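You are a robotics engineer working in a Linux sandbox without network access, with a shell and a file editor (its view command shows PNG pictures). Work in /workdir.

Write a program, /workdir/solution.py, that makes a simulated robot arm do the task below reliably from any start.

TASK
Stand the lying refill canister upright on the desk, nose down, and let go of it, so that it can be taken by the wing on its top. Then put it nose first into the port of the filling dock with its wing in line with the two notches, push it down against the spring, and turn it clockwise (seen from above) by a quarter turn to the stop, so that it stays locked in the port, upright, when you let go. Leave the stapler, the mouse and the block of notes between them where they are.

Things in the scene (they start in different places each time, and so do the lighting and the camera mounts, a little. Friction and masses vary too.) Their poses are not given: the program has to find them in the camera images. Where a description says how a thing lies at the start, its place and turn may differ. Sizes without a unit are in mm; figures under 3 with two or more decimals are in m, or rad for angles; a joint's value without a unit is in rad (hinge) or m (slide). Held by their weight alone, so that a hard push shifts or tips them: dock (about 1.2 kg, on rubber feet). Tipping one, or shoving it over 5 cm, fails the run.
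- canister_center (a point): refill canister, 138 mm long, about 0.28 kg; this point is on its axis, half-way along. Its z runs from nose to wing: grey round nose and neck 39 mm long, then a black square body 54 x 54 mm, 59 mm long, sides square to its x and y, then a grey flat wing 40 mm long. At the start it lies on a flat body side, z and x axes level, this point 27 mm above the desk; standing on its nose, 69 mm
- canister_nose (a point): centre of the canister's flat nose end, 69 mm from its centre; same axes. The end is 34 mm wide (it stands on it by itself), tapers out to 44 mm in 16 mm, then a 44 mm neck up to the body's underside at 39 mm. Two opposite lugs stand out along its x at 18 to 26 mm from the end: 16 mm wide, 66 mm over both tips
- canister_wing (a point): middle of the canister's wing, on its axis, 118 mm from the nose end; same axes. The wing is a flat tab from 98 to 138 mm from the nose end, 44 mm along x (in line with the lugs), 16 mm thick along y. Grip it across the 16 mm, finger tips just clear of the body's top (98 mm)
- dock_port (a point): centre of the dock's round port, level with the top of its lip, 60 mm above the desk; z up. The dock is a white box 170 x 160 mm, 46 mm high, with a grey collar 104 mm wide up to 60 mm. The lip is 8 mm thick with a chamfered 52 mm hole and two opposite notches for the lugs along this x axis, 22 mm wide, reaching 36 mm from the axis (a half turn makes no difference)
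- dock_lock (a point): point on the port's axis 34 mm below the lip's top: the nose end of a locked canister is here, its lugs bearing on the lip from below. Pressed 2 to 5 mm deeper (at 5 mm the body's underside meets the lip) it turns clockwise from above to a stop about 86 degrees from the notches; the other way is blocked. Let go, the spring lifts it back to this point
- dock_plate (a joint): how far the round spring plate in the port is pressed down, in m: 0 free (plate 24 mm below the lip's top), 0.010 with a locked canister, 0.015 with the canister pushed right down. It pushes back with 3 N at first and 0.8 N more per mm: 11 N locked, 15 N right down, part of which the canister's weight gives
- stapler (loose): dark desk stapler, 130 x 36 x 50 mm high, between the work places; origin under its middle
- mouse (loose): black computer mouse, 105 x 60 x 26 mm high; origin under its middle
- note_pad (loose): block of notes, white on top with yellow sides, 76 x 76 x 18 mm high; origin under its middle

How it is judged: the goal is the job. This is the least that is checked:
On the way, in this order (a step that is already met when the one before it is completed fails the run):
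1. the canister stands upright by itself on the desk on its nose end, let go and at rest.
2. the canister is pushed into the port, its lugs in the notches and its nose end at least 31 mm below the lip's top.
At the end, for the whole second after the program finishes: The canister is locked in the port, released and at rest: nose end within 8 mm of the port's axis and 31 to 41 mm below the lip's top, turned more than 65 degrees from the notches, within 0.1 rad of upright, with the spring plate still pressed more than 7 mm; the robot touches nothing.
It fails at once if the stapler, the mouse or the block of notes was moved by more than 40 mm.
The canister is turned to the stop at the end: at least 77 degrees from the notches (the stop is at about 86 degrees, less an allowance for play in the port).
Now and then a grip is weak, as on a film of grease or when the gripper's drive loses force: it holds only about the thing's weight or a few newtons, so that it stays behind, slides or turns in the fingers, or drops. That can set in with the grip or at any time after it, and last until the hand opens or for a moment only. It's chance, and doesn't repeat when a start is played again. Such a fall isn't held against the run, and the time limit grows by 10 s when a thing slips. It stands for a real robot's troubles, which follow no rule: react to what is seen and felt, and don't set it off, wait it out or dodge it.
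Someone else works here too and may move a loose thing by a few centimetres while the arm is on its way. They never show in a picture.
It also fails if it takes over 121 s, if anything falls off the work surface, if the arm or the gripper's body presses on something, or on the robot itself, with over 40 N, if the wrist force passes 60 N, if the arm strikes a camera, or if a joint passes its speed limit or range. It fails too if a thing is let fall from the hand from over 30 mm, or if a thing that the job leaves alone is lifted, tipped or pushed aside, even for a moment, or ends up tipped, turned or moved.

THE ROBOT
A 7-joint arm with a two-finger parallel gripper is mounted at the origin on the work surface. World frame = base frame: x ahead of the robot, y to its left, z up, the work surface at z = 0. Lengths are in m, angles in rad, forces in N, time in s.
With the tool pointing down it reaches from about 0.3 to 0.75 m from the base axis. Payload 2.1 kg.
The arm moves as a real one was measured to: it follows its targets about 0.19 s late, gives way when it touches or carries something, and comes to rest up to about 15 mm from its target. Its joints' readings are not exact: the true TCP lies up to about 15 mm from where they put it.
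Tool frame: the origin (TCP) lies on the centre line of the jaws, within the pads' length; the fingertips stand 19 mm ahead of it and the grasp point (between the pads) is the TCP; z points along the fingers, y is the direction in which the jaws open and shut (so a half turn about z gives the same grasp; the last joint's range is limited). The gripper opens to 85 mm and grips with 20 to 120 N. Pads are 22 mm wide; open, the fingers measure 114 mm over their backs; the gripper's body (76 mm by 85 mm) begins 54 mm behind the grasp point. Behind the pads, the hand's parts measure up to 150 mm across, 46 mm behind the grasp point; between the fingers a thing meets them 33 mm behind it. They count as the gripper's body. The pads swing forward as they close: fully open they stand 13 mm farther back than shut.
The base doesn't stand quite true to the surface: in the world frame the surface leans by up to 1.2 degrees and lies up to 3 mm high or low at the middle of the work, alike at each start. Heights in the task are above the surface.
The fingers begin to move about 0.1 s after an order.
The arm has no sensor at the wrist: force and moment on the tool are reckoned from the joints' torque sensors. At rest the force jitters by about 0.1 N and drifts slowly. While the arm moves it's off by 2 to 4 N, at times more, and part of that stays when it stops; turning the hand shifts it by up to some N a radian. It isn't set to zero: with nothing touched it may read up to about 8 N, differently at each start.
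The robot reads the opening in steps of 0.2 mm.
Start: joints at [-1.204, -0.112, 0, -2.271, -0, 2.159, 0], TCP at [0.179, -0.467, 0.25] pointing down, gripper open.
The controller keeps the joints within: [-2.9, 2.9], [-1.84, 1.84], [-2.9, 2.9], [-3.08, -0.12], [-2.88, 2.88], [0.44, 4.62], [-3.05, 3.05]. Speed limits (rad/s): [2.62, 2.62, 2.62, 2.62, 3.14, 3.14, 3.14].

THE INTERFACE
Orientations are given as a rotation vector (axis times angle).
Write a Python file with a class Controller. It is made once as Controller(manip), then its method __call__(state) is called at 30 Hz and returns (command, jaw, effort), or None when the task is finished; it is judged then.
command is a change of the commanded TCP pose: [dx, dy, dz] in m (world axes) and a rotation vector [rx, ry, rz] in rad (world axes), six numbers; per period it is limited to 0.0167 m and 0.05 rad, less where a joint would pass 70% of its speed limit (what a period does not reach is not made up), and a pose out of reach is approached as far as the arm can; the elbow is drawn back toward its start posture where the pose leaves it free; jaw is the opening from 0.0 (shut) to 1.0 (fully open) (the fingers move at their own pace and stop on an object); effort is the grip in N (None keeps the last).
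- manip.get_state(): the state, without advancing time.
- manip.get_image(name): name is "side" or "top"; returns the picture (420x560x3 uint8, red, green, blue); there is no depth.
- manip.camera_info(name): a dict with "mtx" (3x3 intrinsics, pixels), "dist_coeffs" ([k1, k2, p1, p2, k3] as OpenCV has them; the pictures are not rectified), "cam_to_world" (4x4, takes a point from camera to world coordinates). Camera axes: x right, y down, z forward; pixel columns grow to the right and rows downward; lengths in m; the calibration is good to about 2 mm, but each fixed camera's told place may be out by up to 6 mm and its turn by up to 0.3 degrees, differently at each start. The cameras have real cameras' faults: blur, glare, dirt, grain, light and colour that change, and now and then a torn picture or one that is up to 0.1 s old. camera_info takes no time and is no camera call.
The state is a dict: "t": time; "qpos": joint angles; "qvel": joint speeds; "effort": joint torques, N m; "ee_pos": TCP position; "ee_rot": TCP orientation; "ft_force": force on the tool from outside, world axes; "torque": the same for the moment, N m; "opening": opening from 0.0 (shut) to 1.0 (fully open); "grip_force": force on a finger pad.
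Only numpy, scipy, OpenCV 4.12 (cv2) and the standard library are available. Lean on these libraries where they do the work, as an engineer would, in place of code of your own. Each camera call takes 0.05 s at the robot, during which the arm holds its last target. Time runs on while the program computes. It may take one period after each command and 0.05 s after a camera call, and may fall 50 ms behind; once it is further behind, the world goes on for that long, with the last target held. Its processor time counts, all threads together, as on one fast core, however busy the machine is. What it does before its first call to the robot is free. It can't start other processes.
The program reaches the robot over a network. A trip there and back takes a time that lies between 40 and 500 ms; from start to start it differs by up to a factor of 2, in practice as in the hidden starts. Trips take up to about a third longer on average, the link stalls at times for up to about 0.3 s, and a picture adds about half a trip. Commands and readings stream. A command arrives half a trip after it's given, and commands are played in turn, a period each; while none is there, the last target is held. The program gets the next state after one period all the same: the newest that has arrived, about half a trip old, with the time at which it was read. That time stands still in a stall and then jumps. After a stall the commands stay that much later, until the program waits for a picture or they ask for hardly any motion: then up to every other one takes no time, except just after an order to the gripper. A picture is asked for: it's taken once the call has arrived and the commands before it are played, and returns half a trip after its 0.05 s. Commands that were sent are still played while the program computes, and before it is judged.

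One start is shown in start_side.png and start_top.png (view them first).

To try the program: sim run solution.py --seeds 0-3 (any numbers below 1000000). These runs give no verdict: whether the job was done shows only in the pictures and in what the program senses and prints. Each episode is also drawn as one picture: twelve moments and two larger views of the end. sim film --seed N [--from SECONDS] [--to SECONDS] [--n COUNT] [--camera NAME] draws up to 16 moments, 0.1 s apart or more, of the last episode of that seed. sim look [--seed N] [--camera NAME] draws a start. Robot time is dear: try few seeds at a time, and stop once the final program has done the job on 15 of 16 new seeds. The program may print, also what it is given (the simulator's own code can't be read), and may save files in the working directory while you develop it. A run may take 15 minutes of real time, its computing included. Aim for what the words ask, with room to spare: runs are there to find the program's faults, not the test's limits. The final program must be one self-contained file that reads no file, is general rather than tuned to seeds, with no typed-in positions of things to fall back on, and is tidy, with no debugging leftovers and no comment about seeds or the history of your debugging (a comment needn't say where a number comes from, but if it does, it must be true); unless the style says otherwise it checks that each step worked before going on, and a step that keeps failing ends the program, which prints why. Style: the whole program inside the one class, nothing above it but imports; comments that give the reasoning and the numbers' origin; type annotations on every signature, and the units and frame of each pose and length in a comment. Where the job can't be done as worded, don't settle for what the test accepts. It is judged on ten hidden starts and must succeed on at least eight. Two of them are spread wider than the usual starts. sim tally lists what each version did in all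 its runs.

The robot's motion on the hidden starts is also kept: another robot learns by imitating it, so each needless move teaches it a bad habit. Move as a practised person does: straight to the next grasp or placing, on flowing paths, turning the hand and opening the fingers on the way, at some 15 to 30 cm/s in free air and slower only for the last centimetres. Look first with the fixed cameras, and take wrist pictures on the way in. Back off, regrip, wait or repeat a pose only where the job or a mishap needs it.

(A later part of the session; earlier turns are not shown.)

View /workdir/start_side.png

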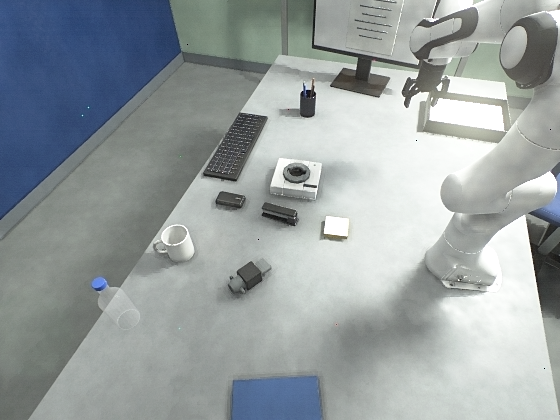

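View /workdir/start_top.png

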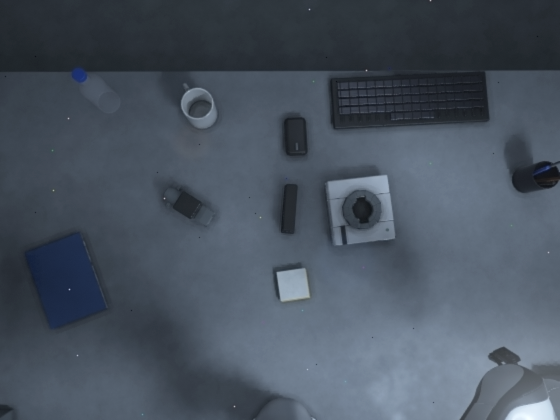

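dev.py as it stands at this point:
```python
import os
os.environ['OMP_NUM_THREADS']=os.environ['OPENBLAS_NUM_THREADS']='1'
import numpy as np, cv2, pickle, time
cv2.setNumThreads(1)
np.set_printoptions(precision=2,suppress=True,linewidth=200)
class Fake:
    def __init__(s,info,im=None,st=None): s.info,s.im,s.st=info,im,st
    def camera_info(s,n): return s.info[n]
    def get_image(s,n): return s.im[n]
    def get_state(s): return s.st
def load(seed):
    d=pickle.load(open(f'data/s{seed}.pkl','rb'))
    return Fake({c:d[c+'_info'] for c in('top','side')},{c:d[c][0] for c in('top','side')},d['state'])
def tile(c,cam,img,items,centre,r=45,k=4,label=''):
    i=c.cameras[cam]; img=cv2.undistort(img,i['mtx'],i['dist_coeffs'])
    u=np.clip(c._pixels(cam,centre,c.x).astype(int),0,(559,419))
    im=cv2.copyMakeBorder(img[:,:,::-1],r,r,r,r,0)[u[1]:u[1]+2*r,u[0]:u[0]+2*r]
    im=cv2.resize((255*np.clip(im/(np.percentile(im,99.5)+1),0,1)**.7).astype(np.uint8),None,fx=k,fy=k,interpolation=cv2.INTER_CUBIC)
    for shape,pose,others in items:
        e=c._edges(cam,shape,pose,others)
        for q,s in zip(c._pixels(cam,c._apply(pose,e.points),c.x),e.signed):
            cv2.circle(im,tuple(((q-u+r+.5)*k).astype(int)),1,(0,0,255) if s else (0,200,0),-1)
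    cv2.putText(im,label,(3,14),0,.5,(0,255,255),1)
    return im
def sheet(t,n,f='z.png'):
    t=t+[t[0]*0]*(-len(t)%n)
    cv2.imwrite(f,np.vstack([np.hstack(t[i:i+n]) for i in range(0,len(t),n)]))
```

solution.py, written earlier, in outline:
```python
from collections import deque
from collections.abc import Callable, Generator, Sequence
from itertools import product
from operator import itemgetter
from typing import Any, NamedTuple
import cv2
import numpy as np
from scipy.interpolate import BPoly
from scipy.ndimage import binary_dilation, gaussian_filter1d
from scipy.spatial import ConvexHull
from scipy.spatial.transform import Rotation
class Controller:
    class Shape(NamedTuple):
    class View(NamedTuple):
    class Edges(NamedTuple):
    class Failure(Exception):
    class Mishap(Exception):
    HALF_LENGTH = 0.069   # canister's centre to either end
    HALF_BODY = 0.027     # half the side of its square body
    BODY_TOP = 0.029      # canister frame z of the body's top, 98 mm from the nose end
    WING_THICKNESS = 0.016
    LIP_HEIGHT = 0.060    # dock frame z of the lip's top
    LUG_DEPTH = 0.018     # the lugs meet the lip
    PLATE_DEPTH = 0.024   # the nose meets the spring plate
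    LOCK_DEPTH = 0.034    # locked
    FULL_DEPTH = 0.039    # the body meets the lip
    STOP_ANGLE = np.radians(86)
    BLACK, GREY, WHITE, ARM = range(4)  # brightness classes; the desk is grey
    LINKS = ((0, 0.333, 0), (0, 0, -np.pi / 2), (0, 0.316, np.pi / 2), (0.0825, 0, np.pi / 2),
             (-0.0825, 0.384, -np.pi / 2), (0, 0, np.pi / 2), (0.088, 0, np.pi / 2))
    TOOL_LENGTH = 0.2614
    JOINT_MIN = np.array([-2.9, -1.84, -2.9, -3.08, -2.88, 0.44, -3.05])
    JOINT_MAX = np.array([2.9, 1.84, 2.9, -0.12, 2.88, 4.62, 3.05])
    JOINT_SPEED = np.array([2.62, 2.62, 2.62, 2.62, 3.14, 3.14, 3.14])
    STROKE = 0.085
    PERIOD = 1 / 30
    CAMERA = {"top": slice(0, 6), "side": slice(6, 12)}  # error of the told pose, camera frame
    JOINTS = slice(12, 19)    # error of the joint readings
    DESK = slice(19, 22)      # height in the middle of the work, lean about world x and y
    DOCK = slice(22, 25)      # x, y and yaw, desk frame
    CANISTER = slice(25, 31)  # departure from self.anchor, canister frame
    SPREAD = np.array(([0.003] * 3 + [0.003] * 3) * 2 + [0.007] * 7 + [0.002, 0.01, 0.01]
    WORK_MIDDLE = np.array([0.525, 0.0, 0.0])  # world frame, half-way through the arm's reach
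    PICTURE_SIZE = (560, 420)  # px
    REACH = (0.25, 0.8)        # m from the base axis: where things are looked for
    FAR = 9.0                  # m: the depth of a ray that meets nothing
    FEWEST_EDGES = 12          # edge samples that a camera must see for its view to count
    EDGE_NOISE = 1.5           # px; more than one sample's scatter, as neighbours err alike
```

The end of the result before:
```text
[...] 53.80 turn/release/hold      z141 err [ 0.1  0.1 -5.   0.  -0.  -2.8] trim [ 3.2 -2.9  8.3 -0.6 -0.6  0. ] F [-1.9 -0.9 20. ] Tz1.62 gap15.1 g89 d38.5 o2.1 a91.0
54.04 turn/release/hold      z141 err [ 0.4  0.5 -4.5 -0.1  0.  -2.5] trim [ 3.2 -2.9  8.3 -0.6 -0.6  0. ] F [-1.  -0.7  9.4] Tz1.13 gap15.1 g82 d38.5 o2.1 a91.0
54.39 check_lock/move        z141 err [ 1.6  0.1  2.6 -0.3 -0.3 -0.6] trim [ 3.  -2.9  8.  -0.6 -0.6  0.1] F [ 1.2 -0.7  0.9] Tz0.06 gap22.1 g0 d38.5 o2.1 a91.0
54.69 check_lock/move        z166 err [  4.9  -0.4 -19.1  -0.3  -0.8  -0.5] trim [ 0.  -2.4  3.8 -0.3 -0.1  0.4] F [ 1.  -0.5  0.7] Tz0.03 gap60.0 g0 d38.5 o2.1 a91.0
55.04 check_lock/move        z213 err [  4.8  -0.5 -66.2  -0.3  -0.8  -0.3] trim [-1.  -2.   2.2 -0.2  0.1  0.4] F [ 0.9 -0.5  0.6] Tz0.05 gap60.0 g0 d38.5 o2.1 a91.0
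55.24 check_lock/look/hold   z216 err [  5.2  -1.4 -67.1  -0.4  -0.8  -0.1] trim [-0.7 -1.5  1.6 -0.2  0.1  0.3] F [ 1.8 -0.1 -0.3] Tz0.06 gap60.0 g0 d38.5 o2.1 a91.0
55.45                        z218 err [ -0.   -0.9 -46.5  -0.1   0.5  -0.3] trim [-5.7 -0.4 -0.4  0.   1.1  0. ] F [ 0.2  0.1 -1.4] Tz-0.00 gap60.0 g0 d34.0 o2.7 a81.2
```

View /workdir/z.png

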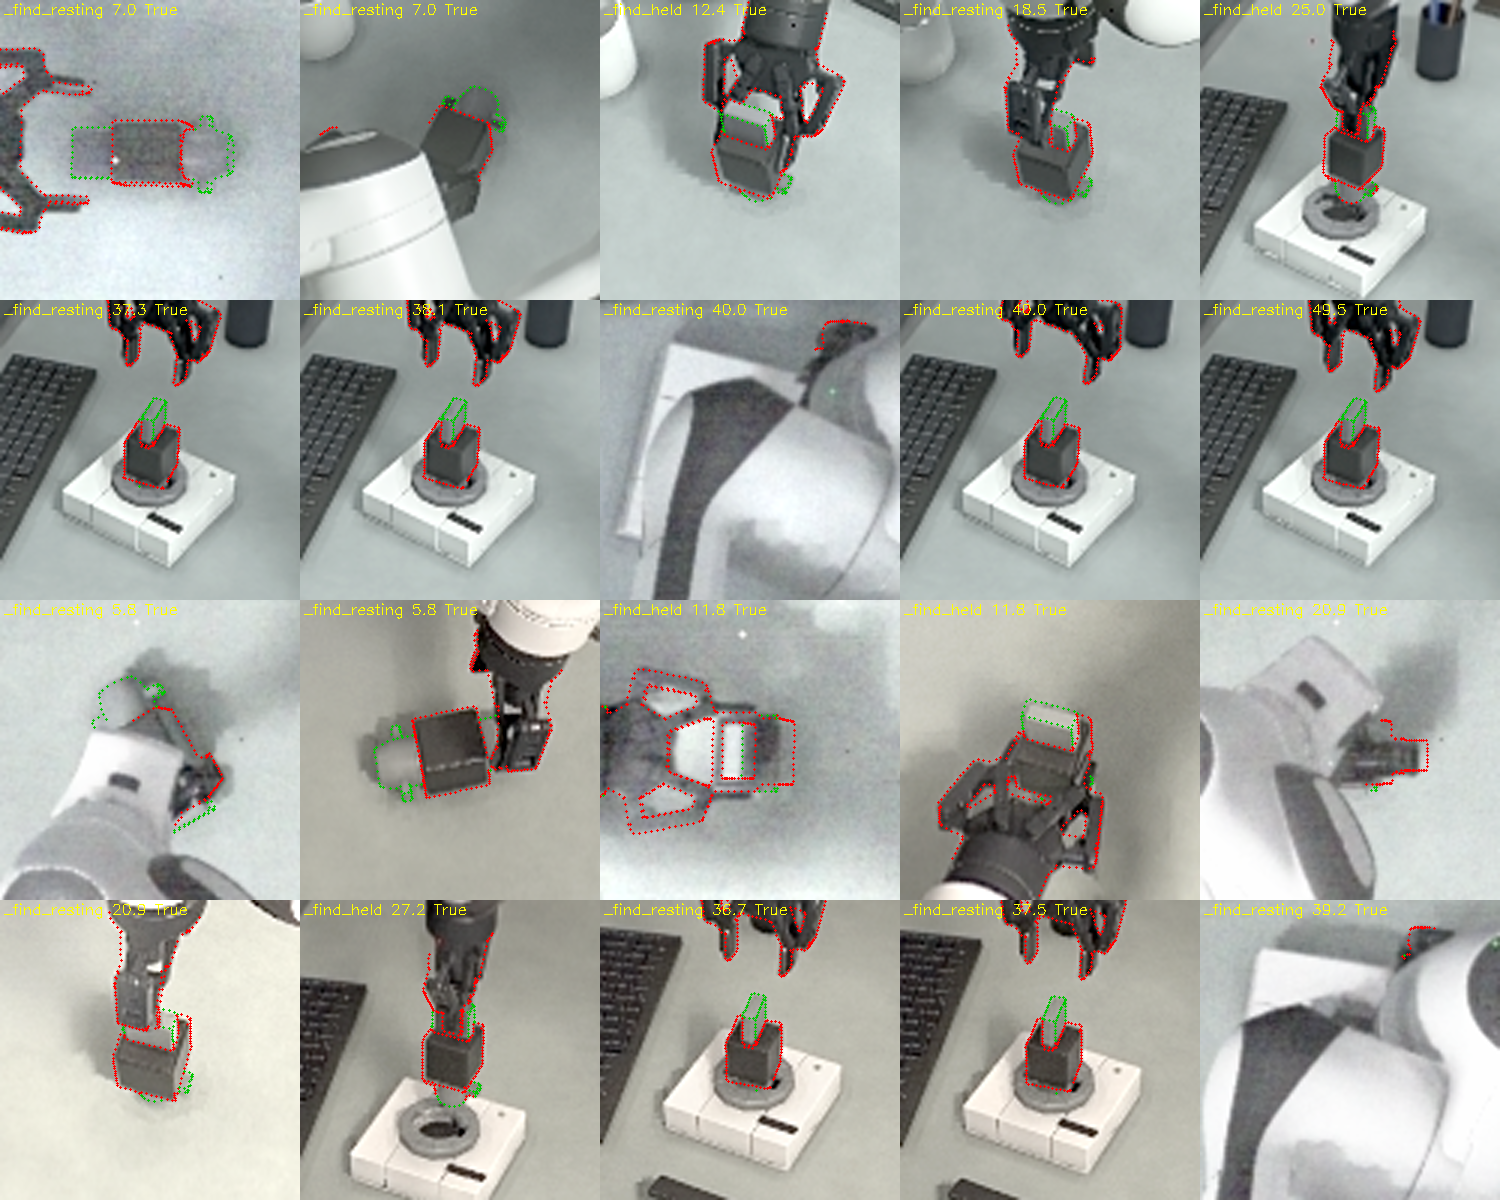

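```bash
cd /workdir; cat > t11.py <<'E'
from dev import *
from solution import Controller as C
T=[]
for seed,t0 in((13,37),(16,36),(3,56)):
    d=pickle.load(open(f'data/r{seed}.pkl','rb'));m=Fake(d['info'],None,d['log'][0]['st']);c=C(m)
    ev=[e for e in d['ev'] if e['n']=='_find_resting' and e['t']>t0];e=ev[0]
    im=np.mean([d['pics'][k['npic']-1][1] for k in ev[:2]],0).astype(np.uint8)
    c.x,c.cov,c.anchor=[z.copy() for z in e['post'][:3]];c.carrier=c._desk;c.state=e['st']
    P=c._canister(c.x);a=np.degrees(c._port_place()[2]);print(seed,c._port_place(),np.degrees([d['ev'][0]['post'][0][24],c.x[24]]))
    T.append(tile(c,'side',im,[],P[:3,3],r=25,k=10))
    for Q in c._turned(P,(0,a-87)): T.append(tile(c,'side',im,[(c.canister_shape,Q,c._surroundings())],P[:3,3],r=25,k=10))
sheet(T,3)
E
python3 t11.py; python3 show.py 13 4 31.5 36.5 | grep -v _fi| cut -c1-200; sim film --seed 13 --from 33.5 --to 37 --n 8 --camera side
```

View /workdir/z.png

```text
13 (np.float64(0.03400446539449761), np.float64(0.000630081948341903), np.float64(1.3473535891445039)) [166.43 165.79]
16 (np.float64(0.033991718478245184), np.float64(0.0016751071261905711), np.float64(1.3934584303620179)) [171.34 169.99]
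3 (np.float64(0.034014783371187365), np.float64(0.002730730471787707), np.float64(1.4177949282951294)) [4.83 3.86]
delay 15
31.59 insert/push            z99 err [-0.6 -2.1 43.2 -0.3 -0.3 -0.1] trim [ 9.7  5.4  7.4 -1.3 -1.  -1.1] F [-2.5  7.1 16.7] Tz-0.87 gap14.8 g81 d39.1 o2.3 a-0.6
31.71 turn                   z98 err [-0.5 -2.1 43.9 -0.3 -0.3 -0.1] trim [ 9.7  5.4  7.4 -1.3 -1.  -1.1] F [-2.6  7.1 18.6] Tz-0.87 gap14.8 g81 d39.4 o2.3 a-0.6
31.88 turn                   z98 err [-0.5 -2.1 43.8 -0.3 -0.4  1. ] trim [ 9.7  5.4  7.4 -1.3 -1.  -1.1] F [-2.7  7.2 19.8] Tz-0.85 gap14.8 g81 d39.5 o2.3 a-0.6
32.01 turn                   z98 err [-0.5 -2.1 43.8 -0.3 -0.4  4.2] trim [ 9.7  5.4  7.4 -1.3 -1.  -1.1] F [-3.   7.3 21. ] Tz-0.84 gap14.8 g81 d39.6 o2.3 a-0.6
32.13 turn                   z98 err [-0.5 -2.1 43.7 -0.3 -0.4  9.4] trim [ 9.7  5.4  7.4 -1.3 -1.  -1.1] F [-3.2  7.4 22.3] Tz-0.84 gap14.8 g82 d39.6 o2.4 a-0.6
32.27 turn                   z98 err [-0.5 -2.1 43.7 -0.3 -0.5 16.2] trim [ 9.7  5.4  7.4 -1.3 -1.  -1.1] F [-3.   7.5 22.7] Tz-0.80 gap14.8 g82 d39.6 o2.4 a-0.6
32.41 turn                   z98 err [-0.5 -2.3 43.7 -0.4 -0.6 23.7] trim [ 9.7  5.4  7.4 -1.3 -1.  -1.1] F [-3.4  7.2 22.5] Tz-0.81 gap14.8 g82 d39.6 o2.6 a0.1
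32.54 turn                   z98 err [-0.4 -2.9 43.7 -0.4 -0.7 30.4] trim [ 9.7  5.4  7.4 -1.3 -1.  -1.1] F [-2.7  7.5 21.7] Tz-0.94 gap14.8 g82 d39.6 o3.4 a2.5
32.63 turn                   z98 err [-0.5 -3.4 43.7 -0.5 -0.8 37.3] trim [ 9.7  5.4  7.4 -1.3 -1.  -1.1] F [-2.9  7.5 21.6] Tz-0.75 gap14.8 g82 d39.6 o4.0 a5.3
32.80 turn                   z98 err [-0.9 -4.1 43.7 -0.6 -0.7 40. ] trim [ 9.7  5.4  7.4 -1.3 -1.  -1.1] F [-2.7  8.5 21.3] Tz-0.79 gap14.8 g82 d39.6 o4.7 a12.2
32.92 turn                   z98 err [-0.9 -4.2 43.8 -0.7 -0.6 42.8] trim [ 9.7  5.4  7.4 -1.3 -1.  -1.1] F [-3.7  8.4 22.5] Tz-0.69 gap14.8 g82 d39.5 o5.2 a18.6
33.06 turn                   z98 err [-0.6 -4.1 43.8 -0.8 -0.7 42. ] trim [ 9.7  5.4  7.4 -1.3 -1.  -1.1] F [-2.7  9.6 21.7] Tz-0.82 gap14.8 g82 d39.5 o5.3 a27.6
33.20 turn                   z98 err [-0.6 -3.7 43.7 -0.8 -0.8 39.1] trim [ 9.7  5.4  7.4 -1.3 -1.  -1.1] F [-2.8 10.9 21.2] Tz-0.81 gap14.8 g82 d39.6 o4.9 a37.4
33.33 turn                   z98 err [-0.1 -3.3 43.8 -0.8 -1.  34.7] trim [ 9.7  5.4  7.4 -1.3 -1.  -1.1] F [-3.8 10.4 20.6] Tz-0.40 gap14.8 g81 d39.5 o4.9 a46.9
33.48 turn                   z98 err [ 0.4 -3.4 43.8 -0.9 -1.1 28.1] trim [ 9.7  5.4  7.4 -1.3 -1.  -1.1] F [-4.7 10.6 20.7] Tz-0.06 gap14.8 g81 d39.5 o5.7 a56.7
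33.61 turn                   z98 err [ 0.8 -3.2 44.  -1.  -1.1 20.8] trim [ 9.7  5.4  7.4 -1.3 -1.  -1.1] F [-4.4 10.  19.1] Tz0.12 gap14.8 g81 d39.3 o6.1 a65.1
33.73 turn                   z98 err [ 0.8 -3.5 44.2 -0.9 -1.1 14.8] trim [ 9.7  5.4  7.4 -1.3 -1.  -1.1] F [-4.3 11.5 19.8] Tz0.27 gap14.8 g82 d39.0 o6.3 a72.0
33.78 turn                   z98 err [ 0.7 -3.6 44.2 -0.9 -1.2 13.5] trim [ 9.7  5.4  7.4 -1.3 -1.  -1.1] F [-3.6 11.8 20.9] Tz0.24 gap14.8 g82 d39.0 o6.4 a74.4
34.01 turn                   z98 err [ 0.2 -4.  44.1 -0.9 -1.1  7.3] trim [ 9.7  5.4  7.4 -1.3 -1.  -1.1] F [-7.9 14.1 26.5] Tz0.71 gap14.8 g82 d39.2 o6.4 a81.8
34.14 turn                   z98 err [-0.4 -3.9 44.1 -0.9 -1.1  6.7] trim [ 9.7  5.4  7.4 -1.3 -1.  -1.1] F [-7.6 14.  26.1] Tz0.72 gap14.8 g82 d39.2 o6.0 a83.6
34.27 turn                   z98 err [-0.7 -3.8 44.1 -0.9 -1.1  6.7] trim [ 9.7  5.4  7.4 -1.3 -1.  -1.1] F [-8.2 14.7 26.1] Tz0.83 gap14.8 g82 d39.2 o5.6 a84.7
34.41 turn                   z98 err [-1.2 -3.6 44.1 -0.8 -1.1  6.6] trim [ 9.7  5.4  7.4 -1.3 -1.  -1.1] F [-8.9 14.7 26.3] Tz0.92 gap14.8 g82 d39.2 o5.2 a85.9
34.54 turn/release           z101 err [-1.3 -3.3 41.  -0.8 -1.   6.1] trim [ 9.7  5.4  7.4 -1.3 -1.  -1.1] F [-9.1 14.5 25.8] Tz1.33 gap14.8 g82 d39.2 o5.1 a86.9
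34.67 turn/release           z113 err [-1.  -2.5 28.7 -0.6 -0.7  3.9] trim [ 9.7  5.4  7.4 -1.3 -1.  -1.1] F [-9.  14.4 26. ] Tz1.62 gap14.8 g82 d39.2 o5.1 a87.5
34.80 turn/release           z125 err [-0.7 -1.6 16.5 -0.3 -0.5  1.7] trim [ 9.7  5.4  7.4 -1.3 -1.  -1.1] F [-8.8 14.4 25.5] Tz1.94 gap14.8 g83 d39.2 o5.1 a88.0
34.93 turn/release           z138 err [-0.4 -0.7  4.2 -0.2 -0.2 -0.4] trim [ 9.7  5.4  7.4 -1.3 -1.  -1.1] F [-7.9 14.3 25.3] Tz2.15 gap14.8 g83 d39.2 o5.1 a88.5
35.00 turn/release/hold      z147 err [-0.1  0.1 -5.   0.   0.  -2. ] trim [ 9.7  5.4  7.4 -1.3 -1.  -1.1] F [-4.7 12.9 22.1] Tz2.00 gap14.8 g82 d39.2 o5.0 a88.9
35.12 turn/release/hold      z147 err [ 0.   0.1 -4.8 -0.   0.  -2.1] trim [ 9.7  5.4  7.4 -1.3 -1.  -1.1] F [-3.7 13.  16. ] Tz1.75 gap14.8 g81 d39.2 o5.0 a88.9
35.33 turn/release/hold      z147 err [ 0.1  0.2 -4.4 -0.1  0.1 -1.6] trim [ 9.7  5.4  7.4 -1.3 -1.  -1.1] F [-2.7 12.7  6.3] Tz1.32 gap14.8 g80 d39.2 o5.0 a88.9
35.45 turn/release/hold      z147 err [ 0.2  0.3 -3.8 -0.2  0.1 -1.2] trim [ 9.7  5.4  7.4 -1.3 -1.  -1.1] F [-3.6 13.5  4.6] Tz1.09 gap14.8 g79 d39.2 o5.0 a88.9
35.52 turn/release/hold      z147 err [ 0.5  0.2 -1.6 -0.2 -0.  -0.8] trim [ 9.7  5.4  7.4 -1.3 -1.  -1.1] F [-6.2 15.1  5.4] Tz1.00 gap14.8 g79 d39.2 o5.0 a88.9
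35.67 check_lock/move        z147 err [ 1.8 -1.3  4.9 -0.3 -0.6 -0.8] trim [ 9.5  5.6  6.8 -1.2 -1.  -1. ] F [-0.7 12.4  1.9] Tz0.48 gap34.2 g0 d39.2 o5.0 a88.9
35.78 check_lock/move        z150 err [ 1.8 -2.2  3.7 -0.3 -0.8 -0.8] trim [ 8.8  6.3  4.6 -1.1 -0.7 -0.7] F [-0.7 12.9  1.7] Tz0.47 gap50.3 g0 d39.2 o5.0 a88.9
35.93 check_lock/move        z162 err [ 1.7 -2.4 -8.9 -0.3 -0.8 -0.7] trim [ 8.6  6.9  3.2 -1.  -0.5 -0.5] F [-0.6 12.4  1.5] Tz0.45 gap60.0 g0 d39.2 o5.0 a88.9
36.06 check_lock/move        z184 err [  1.7  -2.2 -31.4  -0.3  -0.8  -0.6] trim [ 8.4  7.2  2.4 -1.  -0.4 -0.5] F [-0.5 12.1  1.7] Tz0.44 gap60.0 g0 d39.2 o5.0 a88.9
36.17 check_lock/move        z207 err [  1.7  -2.  -53.9  -0.3  -0.7  -0.5] trim [ 8.1  7.4  1.8 -1.  -0.3 -0.5] F [-0.3 12.2  1.7] Tz0.42 gap60.0 g0 d39.2 o5.0 a88.9
36.31 check_lock/move        z219 err [  1.8  -1.8 -66.5  -0.3  -0.7  -0.4] trim [ 6.8  6.3  1.3 -0.8 -0.2 -0.4] F [ 0.  12.   1.7] Tz0.36 gap60.0 g0 d39.2 o5.0 a88.9
36.44 check_lock/move        z222 err [  2.5  -1.7 -67.2  -0.4  -0.9  -0.2] trim [ 5.3  4.9  1.  -0.6 -0.2 -0.3] F [ 0.2 11.5 -0.1] Tz0.28 gap60.0 g0 d39.2 o5.0 a88.9
picture: /workdir/pics/part_0_13.png
```

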